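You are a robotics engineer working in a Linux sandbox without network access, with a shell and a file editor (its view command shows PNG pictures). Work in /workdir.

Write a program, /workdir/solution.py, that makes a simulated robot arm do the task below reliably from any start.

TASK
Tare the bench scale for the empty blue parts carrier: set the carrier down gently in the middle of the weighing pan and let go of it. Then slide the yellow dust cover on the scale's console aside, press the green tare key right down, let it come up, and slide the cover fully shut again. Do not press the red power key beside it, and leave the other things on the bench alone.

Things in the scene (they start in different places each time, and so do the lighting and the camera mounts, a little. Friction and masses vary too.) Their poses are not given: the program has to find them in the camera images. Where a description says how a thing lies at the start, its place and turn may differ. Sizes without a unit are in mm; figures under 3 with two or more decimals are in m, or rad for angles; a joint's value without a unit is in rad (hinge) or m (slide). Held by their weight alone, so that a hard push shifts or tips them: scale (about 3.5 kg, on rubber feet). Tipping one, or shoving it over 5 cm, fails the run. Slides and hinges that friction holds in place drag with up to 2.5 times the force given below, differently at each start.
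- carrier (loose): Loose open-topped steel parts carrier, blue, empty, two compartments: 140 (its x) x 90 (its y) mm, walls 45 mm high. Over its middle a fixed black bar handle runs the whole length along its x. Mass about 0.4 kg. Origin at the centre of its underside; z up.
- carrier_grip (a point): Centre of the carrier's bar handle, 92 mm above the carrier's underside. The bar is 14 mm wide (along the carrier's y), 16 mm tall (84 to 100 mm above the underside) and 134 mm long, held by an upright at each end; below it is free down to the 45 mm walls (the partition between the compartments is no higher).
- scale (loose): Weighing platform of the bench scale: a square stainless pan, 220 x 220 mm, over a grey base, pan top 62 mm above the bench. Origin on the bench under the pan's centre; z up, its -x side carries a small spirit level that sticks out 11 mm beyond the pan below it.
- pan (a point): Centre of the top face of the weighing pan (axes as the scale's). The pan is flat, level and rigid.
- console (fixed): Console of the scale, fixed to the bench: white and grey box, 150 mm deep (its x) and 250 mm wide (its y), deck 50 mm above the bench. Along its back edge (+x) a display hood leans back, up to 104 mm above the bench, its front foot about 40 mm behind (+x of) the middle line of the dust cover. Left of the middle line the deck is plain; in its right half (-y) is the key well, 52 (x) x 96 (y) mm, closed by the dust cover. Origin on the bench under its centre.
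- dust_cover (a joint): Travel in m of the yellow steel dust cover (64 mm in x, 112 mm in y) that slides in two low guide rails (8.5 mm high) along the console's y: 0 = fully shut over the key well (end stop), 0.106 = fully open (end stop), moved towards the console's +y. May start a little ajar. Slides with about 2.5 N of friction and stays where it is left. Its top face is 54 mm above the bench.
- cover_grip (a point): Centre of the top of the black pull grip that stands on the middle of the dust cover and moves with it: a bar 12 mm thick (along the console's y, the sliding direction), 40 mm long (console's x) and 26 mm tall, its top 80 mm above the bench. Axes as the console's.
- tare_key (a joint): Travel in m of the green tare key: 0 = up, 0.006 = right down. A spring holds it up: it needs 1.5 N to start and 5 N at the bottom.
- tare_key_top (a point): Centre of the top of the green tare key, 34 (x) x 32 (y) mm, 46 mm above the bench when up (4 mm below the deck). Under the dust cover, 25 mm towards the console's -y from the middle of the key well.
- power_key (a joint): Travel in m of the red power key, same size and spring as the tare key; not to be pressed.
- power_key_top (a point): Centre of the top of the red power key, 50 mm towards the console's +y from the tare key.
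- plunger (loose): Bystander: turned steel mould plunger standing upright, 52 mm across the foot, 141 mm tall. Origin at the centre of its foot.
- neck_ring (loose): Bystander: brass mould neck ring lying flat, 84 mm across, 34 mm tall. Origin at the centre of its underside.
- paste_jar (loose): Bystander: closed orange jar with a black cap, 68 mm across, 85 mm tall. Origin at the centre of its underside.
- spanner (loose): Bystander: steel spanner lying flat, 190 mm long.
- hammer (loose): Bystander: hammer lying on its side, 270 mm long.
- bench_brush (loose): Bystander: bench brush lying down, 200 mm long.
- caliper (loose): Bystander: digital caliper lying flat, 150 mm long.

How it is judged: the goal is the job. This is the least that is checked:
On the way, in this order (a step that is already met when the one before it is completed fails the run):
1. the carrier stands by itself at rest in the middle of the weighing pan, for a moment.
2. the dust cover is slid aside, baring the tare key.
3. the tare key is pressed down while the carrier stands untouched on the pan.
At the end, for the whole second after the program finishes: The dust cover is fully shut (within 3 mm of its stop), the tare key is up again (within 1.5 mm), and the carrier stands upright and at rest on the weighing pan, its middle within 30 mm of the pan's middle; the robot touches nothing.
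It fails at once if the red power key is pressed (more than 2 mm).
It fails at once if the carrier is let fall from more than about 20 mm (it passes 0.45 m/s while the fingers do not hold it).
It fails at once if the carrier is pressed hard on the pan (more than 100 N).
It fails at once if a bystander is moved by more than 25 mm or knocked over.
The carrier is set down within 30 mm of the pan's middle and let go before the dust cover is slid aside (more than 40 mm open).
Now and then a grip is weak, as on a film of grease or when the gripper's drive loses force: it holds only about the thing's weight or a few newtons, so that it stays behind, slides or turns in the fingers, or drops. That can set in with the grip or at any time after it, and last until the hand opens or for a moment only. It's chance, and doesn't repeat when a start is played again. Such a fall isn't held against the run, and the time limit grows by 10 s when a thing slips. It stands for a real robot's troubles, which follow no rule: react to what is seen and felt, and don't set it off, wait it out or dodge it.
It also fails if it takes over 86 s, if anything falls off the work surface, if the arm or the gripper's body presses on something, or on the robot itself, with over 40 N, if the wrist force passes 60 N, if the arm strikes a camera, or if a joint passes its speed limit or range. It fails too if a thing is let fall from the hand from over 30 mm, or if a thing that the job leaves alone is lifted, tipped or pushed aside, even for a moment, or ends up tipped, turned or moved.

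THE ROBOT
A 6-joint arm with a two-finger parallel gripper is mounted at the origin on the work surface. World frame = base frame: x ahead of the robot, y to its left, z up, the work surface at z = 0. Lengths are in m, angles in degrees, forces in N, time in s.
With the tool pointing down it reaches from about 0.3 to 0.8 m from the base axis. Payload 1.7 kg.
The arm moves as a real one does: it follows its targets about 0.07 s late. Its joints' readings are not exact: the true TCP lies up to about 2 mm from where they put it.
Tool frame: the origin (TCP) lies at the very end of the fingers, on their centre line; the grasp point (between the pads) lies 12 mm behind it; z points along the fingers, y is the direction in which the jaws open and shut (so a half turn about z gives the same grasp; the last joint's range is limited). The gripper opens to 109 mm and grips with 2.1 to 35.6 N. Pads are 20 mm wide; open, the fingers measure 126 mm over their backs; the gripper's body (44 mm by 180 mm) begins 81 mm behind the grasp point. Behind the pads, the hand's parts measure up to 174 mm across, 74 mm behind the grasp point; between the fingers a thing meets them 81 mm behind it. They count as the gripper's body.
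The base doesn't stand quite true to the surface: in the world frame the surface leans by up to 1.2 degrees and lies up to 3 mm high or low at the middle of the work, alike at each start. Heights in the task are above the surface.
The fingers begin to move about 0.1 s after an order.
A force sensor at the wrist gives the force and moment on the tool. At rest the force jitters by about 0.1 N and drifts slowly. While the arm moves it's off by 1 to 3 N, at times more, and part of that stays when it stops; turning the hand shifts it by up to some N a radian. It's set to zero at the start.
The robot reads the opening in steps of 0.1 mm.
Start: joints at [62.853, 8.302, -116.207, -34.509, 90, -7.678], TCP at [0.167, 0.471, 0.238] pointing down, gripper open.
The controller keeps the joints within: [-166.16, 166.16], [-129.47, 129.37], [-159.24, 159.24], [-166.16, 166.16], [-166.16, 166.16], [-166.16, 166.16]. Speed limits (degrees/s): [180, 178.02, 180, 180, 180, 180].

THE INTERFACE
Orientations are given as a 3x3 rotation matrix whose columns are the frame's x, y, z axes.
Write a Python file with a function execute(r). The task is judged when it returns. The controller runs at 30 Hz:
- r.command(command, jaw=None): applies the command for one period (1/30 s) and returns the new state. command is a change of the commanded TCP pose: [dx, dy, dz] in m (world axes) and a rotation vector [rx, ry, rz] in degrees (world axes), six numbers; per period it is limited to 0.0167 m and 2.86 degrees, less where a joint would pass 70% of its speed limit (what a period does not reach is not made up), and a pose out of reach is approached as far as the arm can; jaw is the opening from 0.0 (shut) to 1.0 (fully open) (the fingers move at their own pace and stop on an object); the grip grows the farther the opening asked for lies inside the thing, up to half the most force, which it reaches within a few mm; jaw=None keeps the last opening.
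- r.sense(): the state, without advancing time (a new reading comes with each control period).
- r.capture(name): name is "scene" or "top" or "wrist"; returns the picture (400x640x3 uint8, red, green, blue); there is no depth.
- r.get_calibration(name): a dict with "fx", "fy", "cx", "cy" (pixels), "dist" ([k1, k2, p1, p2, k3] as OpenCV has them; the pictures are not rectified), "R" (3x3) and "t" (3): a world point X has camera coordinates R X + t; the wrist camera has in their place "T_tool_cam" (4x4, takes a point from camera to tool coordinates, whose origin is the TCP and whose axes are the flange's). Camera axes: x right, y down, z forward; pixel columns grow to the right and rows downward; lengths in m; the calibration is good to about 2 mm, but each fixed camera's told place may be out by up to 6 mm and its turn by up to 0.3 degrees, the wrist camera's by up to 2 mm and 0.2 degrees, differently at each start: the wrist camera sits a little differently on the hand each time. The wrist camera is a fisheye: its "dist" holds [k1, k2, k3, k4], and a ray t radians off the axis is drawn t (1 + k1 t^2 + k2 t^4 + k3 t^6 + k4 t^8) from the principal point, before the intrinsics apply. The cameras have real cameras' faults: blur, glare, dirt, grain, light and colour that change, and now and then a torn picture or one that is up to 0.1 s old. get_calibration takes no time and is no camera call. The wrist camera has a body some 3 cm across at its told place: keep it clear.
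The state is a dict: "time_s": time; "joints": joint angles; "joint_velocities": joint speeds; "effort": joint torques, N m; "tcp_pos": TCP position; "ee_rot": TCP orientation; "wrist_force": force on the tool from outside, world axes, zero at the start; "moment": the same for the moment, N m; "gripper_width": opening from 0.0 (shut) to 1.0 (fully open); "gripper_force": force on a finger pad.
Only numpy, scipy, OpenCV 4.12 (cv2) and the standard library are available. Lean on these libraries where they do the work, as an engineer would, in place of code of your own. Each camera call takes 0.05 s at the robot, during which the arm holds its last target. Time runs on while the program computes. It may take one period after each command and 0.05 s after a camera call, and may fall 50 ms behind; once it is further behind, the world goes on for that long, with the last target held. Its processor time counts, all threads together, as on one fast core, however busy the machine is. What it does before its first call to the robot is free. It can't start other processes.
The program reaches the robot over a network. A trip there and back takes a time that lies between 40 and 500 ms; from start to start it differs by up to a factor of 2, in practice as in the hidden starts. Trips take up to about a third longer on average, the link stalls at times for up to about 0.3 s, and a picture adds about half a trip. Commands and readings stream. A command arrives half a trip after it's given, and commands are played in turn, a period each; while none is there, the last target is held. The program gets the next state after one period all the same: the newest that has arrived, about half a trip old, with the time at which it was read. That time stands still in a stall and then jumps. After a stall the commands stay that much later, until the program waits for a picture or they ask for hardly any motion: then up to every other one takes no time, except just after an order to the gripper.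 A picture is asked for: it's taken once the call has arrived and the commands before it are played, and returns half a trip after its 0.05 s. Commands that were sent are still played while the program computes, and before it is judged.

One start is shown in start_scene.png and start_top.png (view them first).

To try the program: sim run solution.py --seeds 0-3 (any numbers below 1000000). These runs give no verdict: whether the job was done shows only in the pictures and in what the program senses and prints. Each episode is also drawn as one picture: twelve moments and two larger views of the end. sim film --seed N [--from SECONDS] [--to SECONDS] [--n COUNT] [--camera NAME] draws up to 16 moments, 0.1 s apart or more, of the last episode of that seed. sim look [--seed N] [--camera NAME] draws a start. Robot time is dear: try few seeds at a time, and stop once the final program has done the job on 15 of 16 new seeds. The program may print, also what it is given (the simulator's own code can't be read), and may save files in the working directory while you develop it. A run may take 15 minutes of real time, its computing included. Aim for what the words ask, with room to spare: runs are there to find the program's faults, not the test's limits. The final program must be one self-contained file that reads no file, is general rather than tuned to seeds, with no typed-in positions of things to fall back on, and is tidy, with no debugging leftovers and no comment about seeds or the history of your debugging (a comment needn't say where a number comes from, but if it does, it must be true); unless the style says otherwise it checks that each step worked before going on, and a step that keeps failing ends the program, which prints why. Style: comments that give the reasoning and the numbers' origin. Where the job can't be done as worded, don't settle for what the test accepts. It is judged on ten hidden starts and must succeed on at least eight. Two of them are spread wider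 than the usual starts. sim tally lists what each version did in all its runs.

View /workdir/start_scene.png

View /workdir/start_top.png

```bash
cd /workdir; ls -la; sim --help; sim run --help; sim look --help; sim film --help; nproc; python3 -V
```

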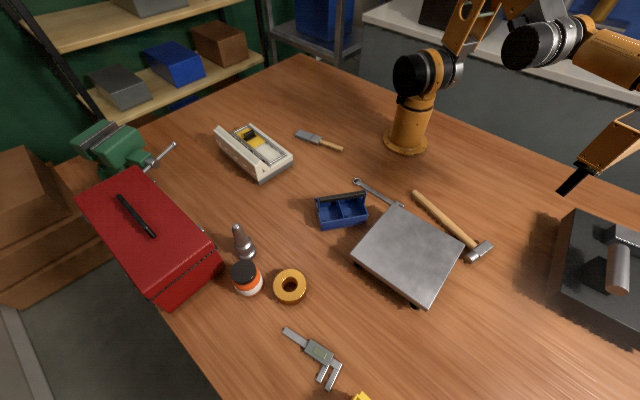

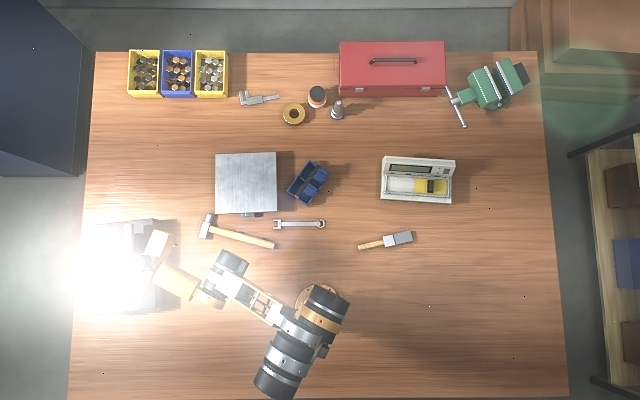

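```text
total 684
drwxr-xr-x  3 agent agent   4096 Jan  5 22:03 .
drwxr-xr-x 23 root  root    4096 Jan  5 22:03 ..
drwxr-xr-x  2 agent agent   4096 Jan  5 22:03 pics
-rw-r--r--  1 agent agent 403517 Jan  1  1970 start_scene.png
-rw-r--r--  1 agent agent 279320 Jan  1  1970 start_top.png
usage: sim [-h] {run,look,film,tally} ...

positional arguments:
  {run,look,film,tally}

options:
  -h, --help            show this help message and exit
usage: sim run [-h] [--seeds SEEDS] [--film] program

positional arguments:
  program

options:
  -h, --help     show this help message and exit
  --seeds SEEDS
  --film
usage: sim look [-h] [--seed SEED] [--camera CAMERA]

options:
  -h, --help       show this help message and exit
  --seed SEED
  --camera CAMERA
usage: sim film [-h] [--seed SEED] [--from START] [--to STOP] [--n N]
                [--camera CAMERA]

options:
  -h, --help       show this help message and exit
  --seed SEED
  --from START
  --to STOP
  --n N
  --camera CAMERA
4
Python 3.13.15
```

```bash
cd /workdir; for s in 0 1 2 3 4 5 6 7; do sim look --seed $s --camera top; done; sim look --seed 0 --camera wrist; sim look --seed 0; ls pics; sim tally
```

```text
picture: /workdir/pics/look_1.png
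picture: /workdir/pics/look_2.png
picture: /workdir/pics/look_3.png
picture: /workdir/pics/look_4.png
picture: /workdir/pics/look_5.png
picture: /workdir/pics/look_6.png
picture: /workdir/pics/look_7.png
picture: /workdir/pics/look_8.png
picture: /workdir/pics/look_9.png
picture: /workdir/pics/look_10.png
look_1.png
look_10.png
look_2.png
look_3.png
look_4.png
look_5.png
look_6.png
look_7.png
look_8.png
look_9.png
no runs yet
```

```bash
cd /workdir; python3 -c "
import cv2,numpy as np
I=[cv2.imread(f'pics/look_{i}.png') for i in range(1,11)]
print([i.shape for i in I])
I=[cv2.resize(i,(640,400)) for i in I[:9]]
cv2.imwrite('m.png',np.vstack([np.hstack(I[i:i+3]) for i in (0,3,6)]))"
```

View /workdir/m.png

```text
[(400, 640, 3), (400, 640, 3), (400, 640, 3), (400, 640, 3), (400, 640, 3), (400, 640, 3), (400, 640, 3), (400, 640, 3), (400, 640, 3), (400, 640, 3)]
```

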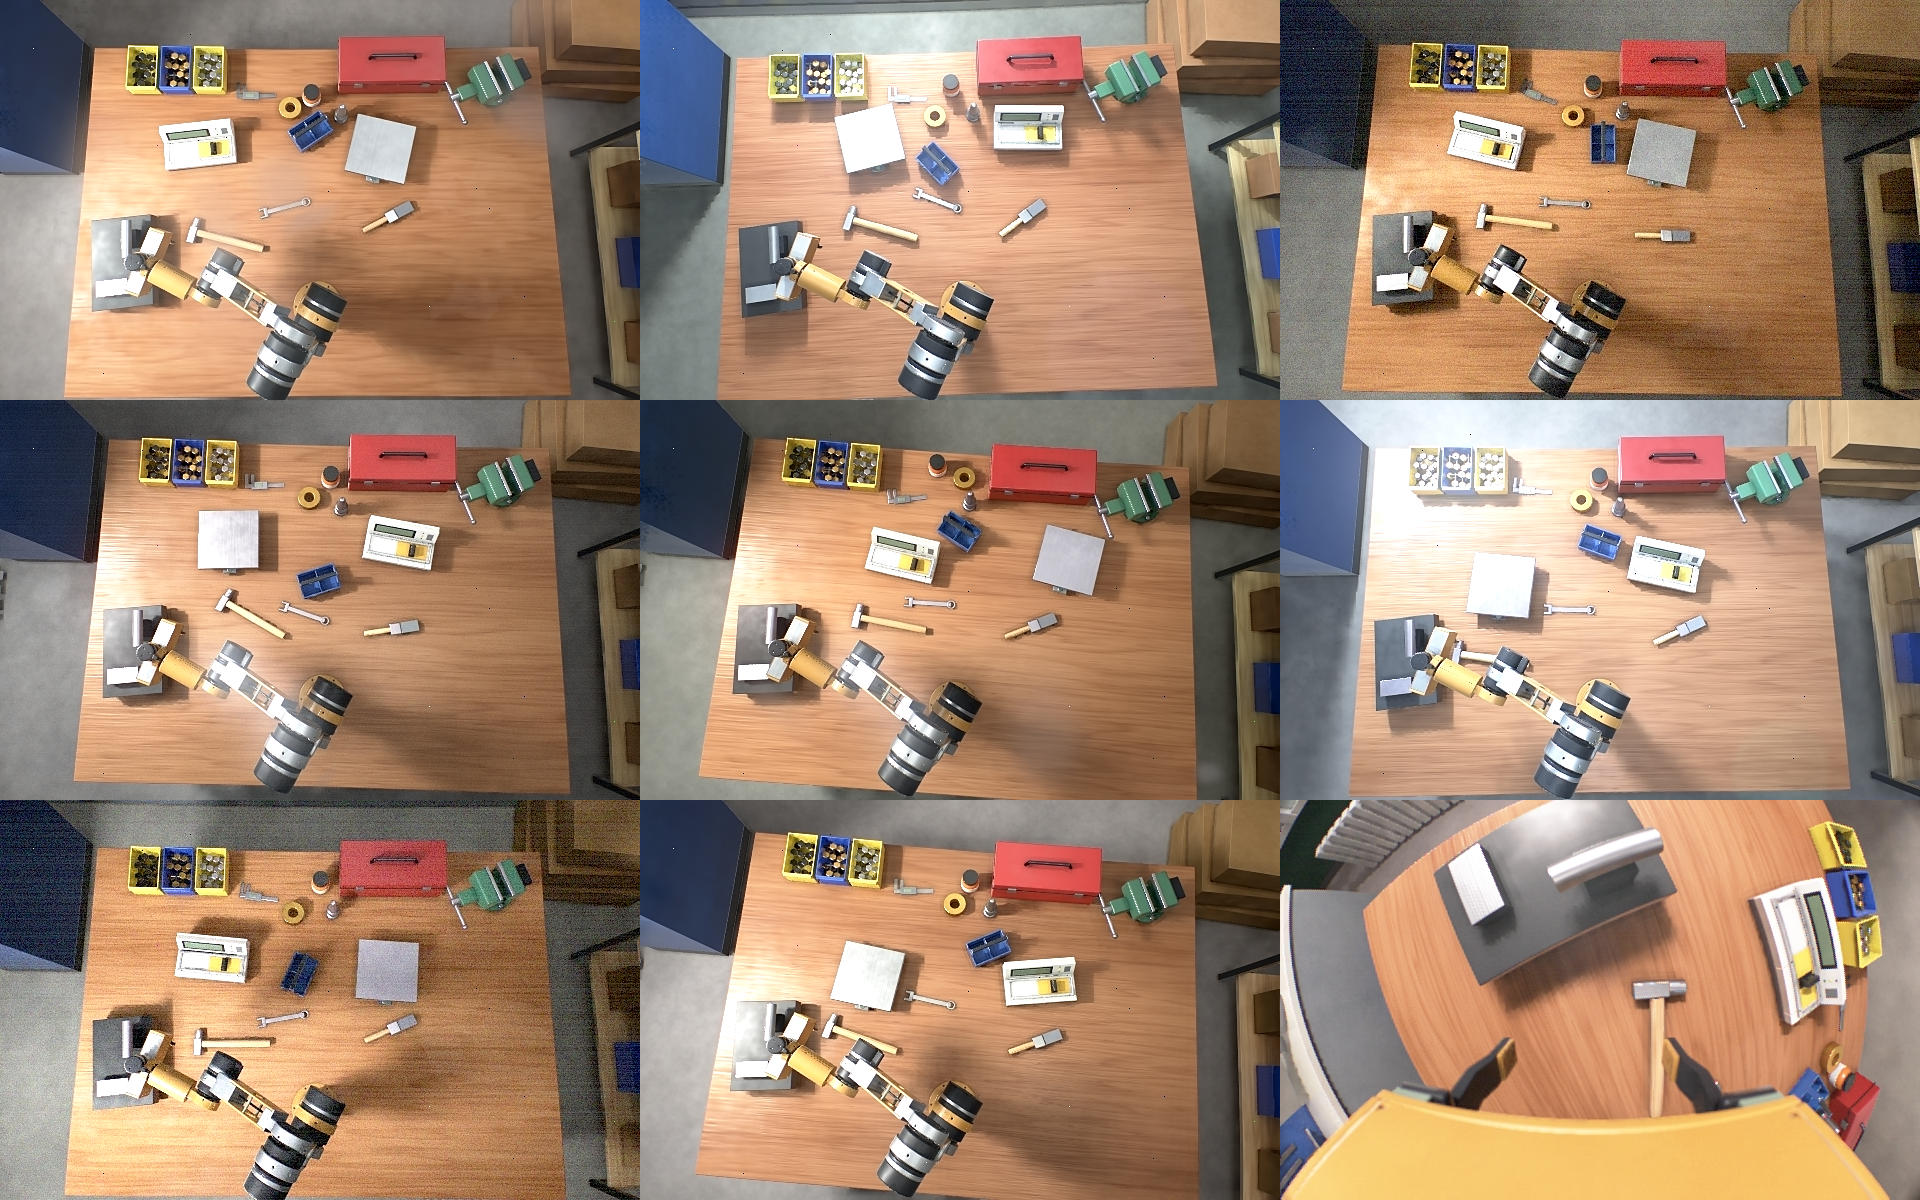

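```bash
cd /workdir; mkdir -p data; cat > probe0.py <<'E'
import numpy as np, pickle, time
def execute(r):
    np.set_printoptions(precision=4,suppress=True)
    print(r.sense())
    d={'cal':{n:r.get_calibration(n) for n in('top','scene','wrist')},'s':r.sense()}
    print(d['cal'])
    for n in('top','scene','wrist'):
        d[n]=r.capture(n); print(r.sense()['time_s'])
    pickle.dump(d,open('data/p0_%d.pkl'%int(abs(d['cal']['top']['t'][0])*1e7),'wb'))
E
sim run probe0.py --seeds 0; ls data
```

```text
seed 0: ran (1.7 s)
  peaks (forces smoothed over 0.04 s; joint_speed as a share of its limit): {'wrist_N': 0.06, 'joint_speed': 0.0}
  printed:
    {'time_s': 0.0, 'joints': array([  62.8532,    8.3415, -116.2593,  -34.4877,   90.0006,   -7.6797]), 'joint_velocities': array([ 0.0744, -0.0349, -0.1598, -0.0804, -0.1329,  0.0012]), 'effort': array([ -0.2984, -24.0483,  13.0699,  -3.2091,  -0.0143,   0.0123]), 'tcp_pos': array([0.1664, 0.471 , 0.2377]), 'ee_rot': array([[ 0.3333,  0.9428, -0.0009],
           [ 0.9428, -0.3333, -0.0018],
           [-0.002 , -0.0003, -1.    ]]), 'wrist_force': array([0., 0., 0.]), 'moment': array([-0.0001, -0.0009,  0.0005]), 'gripper_force': 0.0, 'gripper_width': 0.9995587424158852}
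    {'top': {'fx': 492.4, 'fy': 492.4, 'cx': 318.6, 'cy': 160.5, 'dist': array([ 0.16, -0.22,  0.  ,  0.  ,  0.  ]), 'R': array([[-0.0073, -1.    ,  0.0013],
           [-0.9844,  0.0069, -0.176 ],
           [ 0.176 , -0.0026, -0.9844]]), 't': array([-0.001 ,  0.5159,  1.7536])}, 'scene': {'fx': 273.99999999999994, 'fy': 273.99999999999994, 'cx': 319.5, 'cy': 199.5, 'dist': array([-0.0076,  0.0103,  0.    ,  0.    ,  0.    ]), 'R': array([[-0.6608,  0.7503,  0.0187],
           [ 0.592 ,  0.5364, -0.6016],
           [-0.4614, -0.3864, -0.7986]]), 't': array([ 0.3187, -0.2553,  1.0986])}, 'wrist': {'fx': 248.172, 'fy': 248.19600000000003, 'cx': 319.1, 'cy': 208.336, 'dist': array([-0.0225,  0.0023, -0.0018, -0.    ]), 'T_tool_cam': array([[-0.0002, -0.963 , -0.2695,  0.0761],
           [ 1.    , -0.0001, -0.0004,  0.0108],
           [ 0.0004, -0.2695,  0.963 , -0.1632],
           [ 0.    ,  0.    ,  0.    ,  1.    ]])}}
    0.1083
    0.2417
    0.375
1 run
p0_9971.pkl
```

```bash
cd /workdir; cat > probe1.py <<'E'
import numpy as np, pickle, time
from scipy.spatial.transform import Rotation as Rot
def down(yaw):
    c,s=np.cos(yaw),np.sin(yaw); return np.array([[c,s,0],[s,-c,0],[0,0,-1.]])
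def execute(r):
    np.set_printoptions(precision=4,suppress=True)
    d={'cal':{n:r.get_calibration(n) for n in('top','scene','wrist')},'v':[]}
    for n in('top','scene'):
        d['v'].append((n,r.capture(n),r.sense()))
    s=r.sense(); p0=s['tcp_pos']; 
    dp=np.array([0.48,0,0.30])-p0; dr=Rot.from_matrix(down(0)@s['ee_rot'].T).as_rotvec(degrees=True)
    u=np.linspace(0,1,70); u=np.diff(3*u**2-2*u**3)
    for k in u: s=r.command(np.r_[dp*k,dr*k])
    for i in range(12):
        s=r.command(np.zeros(6))
        if i%3==2: print(s['time_s'],s['tcp_pos'],s['wrist_force'])
    t=s['time_s']
    d['v'].append(('wrist',r.capture('wrist'),r.sense())); print(r.sense()['time_s']-t, s['joints'])
    pickle.dump(d,open('data/p1_%d.pkl'%int(abs(d['cal']['top']['t'][0])*1e7),'wb'))
E
sim run probe1.py --seeds 0-7; ls data
python3 -c "
import cv2,numpy as np,glob,pickle
D=[pickle.load(open(f,'rb')) for f in sorted(glob.glob('data/p1*'))]
I=[d['v'][2][1][...,::-1] for d in D]+[D[0]['v'][1][1][...,::-1]]
cv2.imwrite('m.png',np.vstack([np.hstack(I[i:i+3]) for i in (0,3,6)]))"
```

View /workdir/m.png

```text
seed 0: ran (4.41 s)
  peaks (forces smoothed over 0.04 s; joint_speed as a share of its limit): {'wrist_N': 0.65, 'joint_speed': 0.3}
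  printed:
    2.6417 [0.4792 0.0007 0.301 ] [ 2.1841 -2.1909 -0.277 ]
    2.7333 [0.4798 0.0001 0.3008] [ 1.7245 -1.8261 -0.3182]
    2.8417 [0.4798 0.0001 0.3007] [ 1.9521 -1.8847 -0.2356]
    2.9417 [0.4799 0.0001 0.3009] [ 2.2161 -1.682  -0.1093]
    0.14159999999999995 [  -7.9901    0.0547 -111.4497  -21.6316   90.0007   -7.9495]
seed 1: ran (4.63 s)
  peaks (forces smoothed over 0.04 s; joint_speed as a share of its limit): {'wrist_N': 0.65, 'joint_speed': 0.3}
  printed:
    2.75 [0.4786 0.0015 0.301 ] [-1.3297 -0.5124  0.4473]
    2.8583 [0.4798 0.0001 0.3008] [-1.8083  0.2487 -0.5029]
    2.95 [0.4798 0.0001 0.3007] [-1.7935  0.2259 -0.163 ]
    3.05 [0.4798 0.0001 0.3008] [-1.8878  0.0327 -0.1354]
    0.2250000000000001 [  -7.9884    0.0564 -111.4605  -21.6317   90.0003   -7.9502]
seed 2: ran (4.46 s)
  peaks (forces smoothed over 0.04 s; joint_speed as a share of its limit): {'wrist_N': 0.65, 'joint_speed': 0.3}
  printed:
    2.6667 [0.4795 0.0004 0.3009] [-0.7286 -0.8075 -0.1541]
    2.7667 [0.4798 0.0001 0.3008] [-0.5123 -0.4866  0.3853]
    2.8667 [0.4798 0.0001 0.3007] [-0.8243 -0.5038  0.3016]
    2.9667 [0.4799 0.0001 0.301 ] [-0.7039 -0.5281  0.2323]
    0.1583000000000001 [  -7.9894    0.0533 -111.4376  -21.6298   90.0002   -7.9513]
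seed 3: ran (4.58 s)
  peaks (forces smoothed over 0.04 s; joint_speed as a share of its limit): {'wrist_N': 0.64, 'joint_speed': 0.3}
  printed:
    2.7333 [0.479  0.0009 0.301 ] [ 0.8561 -0.8604  0.0548]
    2.8333 [0.4798 0.0001 0.3007] [ 0.0613 -0.6327 -0.2679]
    2.925 [0.4798 0.0001 0.3007] [ 0.1693 -0.8838 -0.1978]
    3.0333 [0.4799 0.0001 0.3009] [ 0.088  -0.7565 -0.2036]
    0.19999999999999973 [  -7.9911    0.057  -111.4517  -21.6324   90.0003   -7.9469]
seed 4: ran (4.59 s)
  peaks (forces smoothed over 0.04 s; joint_speed as a share of its limit): {'wrist_N': 0.65, 'joint_speed': 0.3}
  printed:
    2.7417 [0.4788 0.0012 0.301 ] [0.1069 1.3816 0.1261]
    2.85 [0.4798 0.0001 0.3007] [0.2369 1.6668 0.0175]
    2.95 [0.4798 0.0001 0.3007] [ 0.3545  1.5371 -0.0282]
    3.05 [0.4798 0.0001 0.3008] [ 0.0747  1.5979 -0.2379]
    0.20000000000000018 [  -7.9906    0.0548 -111.4546  -21.6303   89.9999   -7.9502]
seed 5: ran (4.62 s)
  peaks (forces smoothed over 0.04 s; joint_speed as a share of its limit): {'wrist_N': 1.98, 'joint_speed': 0.3}
  printed:
    2.75 [0.4774 0.003  0.3011] [ 1.2196 -0.6779 -0.1367]
    2.8583 [0.4798 0.0001 0.3008] [ 1.2865 -0.4643  0.2206]
    2.95 [0.4798 0.0001 0.3007] [ 1.2147 -0.0797 -0.0738]
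    3.05 [0.4797 0.0001 0.3007] [ 1.0317 -0.1978 -0.0518]
    0.2250000000000001 [  -7.9895    0.0517 -111.4769  -21.6403   89.9997   -7.9509]
seed 6: ran (4.46 s)
  peaks (forces smoothed over 0.04 s; joint_speed as a share of its limit): {'wrist_N': 2.51, 'joint_speed': 0.3}
  printed:
    2.6583 [0.4683 0.0172 0.2974] [ 1.1826 -1.257   1.0719]
    2.7583 [0.4755 0.007  0.2992] [ 0.9802 -1.8299 -0.3004]
    2.8583 [0.4793 0.0016 0.3001] [ 0.9711 -1.6994  0.0941]
    2.9583 [0.4799 0.0007 0.3003] [ 0.7548 -1.5046  0.0978]
    0.16670000000000007 [  -7.9259    0.1262 -111.4538  -21.6353   90.       -7.9526]
seed 7: ran (4.46 s)
  peaks (forces smoothed over 0.04 s; joint_speed as a share of its limit): {'wrist_N': 0.65, 'joint_speed': 0.3}
  printed:
    2.6583 [0.4793 0.0006 0.301 ] [-0.0001 -1.2795  0.3525]
    2.7667 [0.4798 0.0001 0.3007] [ 0.3826 -0.8009  0.029 ]
    2.8667 [0.4798 0.0001 0.3007] [ 0.3253 -0.6185  0.2994]
    2.9667 [0.4799 0.0001 0.301 ] [-0.0484 -1.0694  0.0507]
    0.1583000000000001 [  -7.9892    0.0535 -111.4407  -21.632    89.9993   -7.9532]
seed 0 drawn, picture: /workdir/pics/film_9_0.png
seed 1 drawn, picture: /workdir/pics/film_9_1.png
seed 2 drawn, picture: /workdir/pics/film_9_2.png
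seed 3 drawn, picture: /workdir/pics/film_9_3.png
seed 4 drawn, picture: /workdir/pics/film_9_4.png
seed 5 drawn, picture: /workdir/pics/film_9_5.png
seed 6 drawn, picture: /workdir/pics/film_9_6.png
seed 7 drawn, picture: /workdir/pics/film_9_7.png
8 run
p0_9971.pkl
p1_116410.pkl
p1_158082.pkl
p1_205407.pkl
p1_248714.pkl
p1_310758.pkl
p1_57296.pkl
p1_77233.pkl
p1_9971.pkl
```

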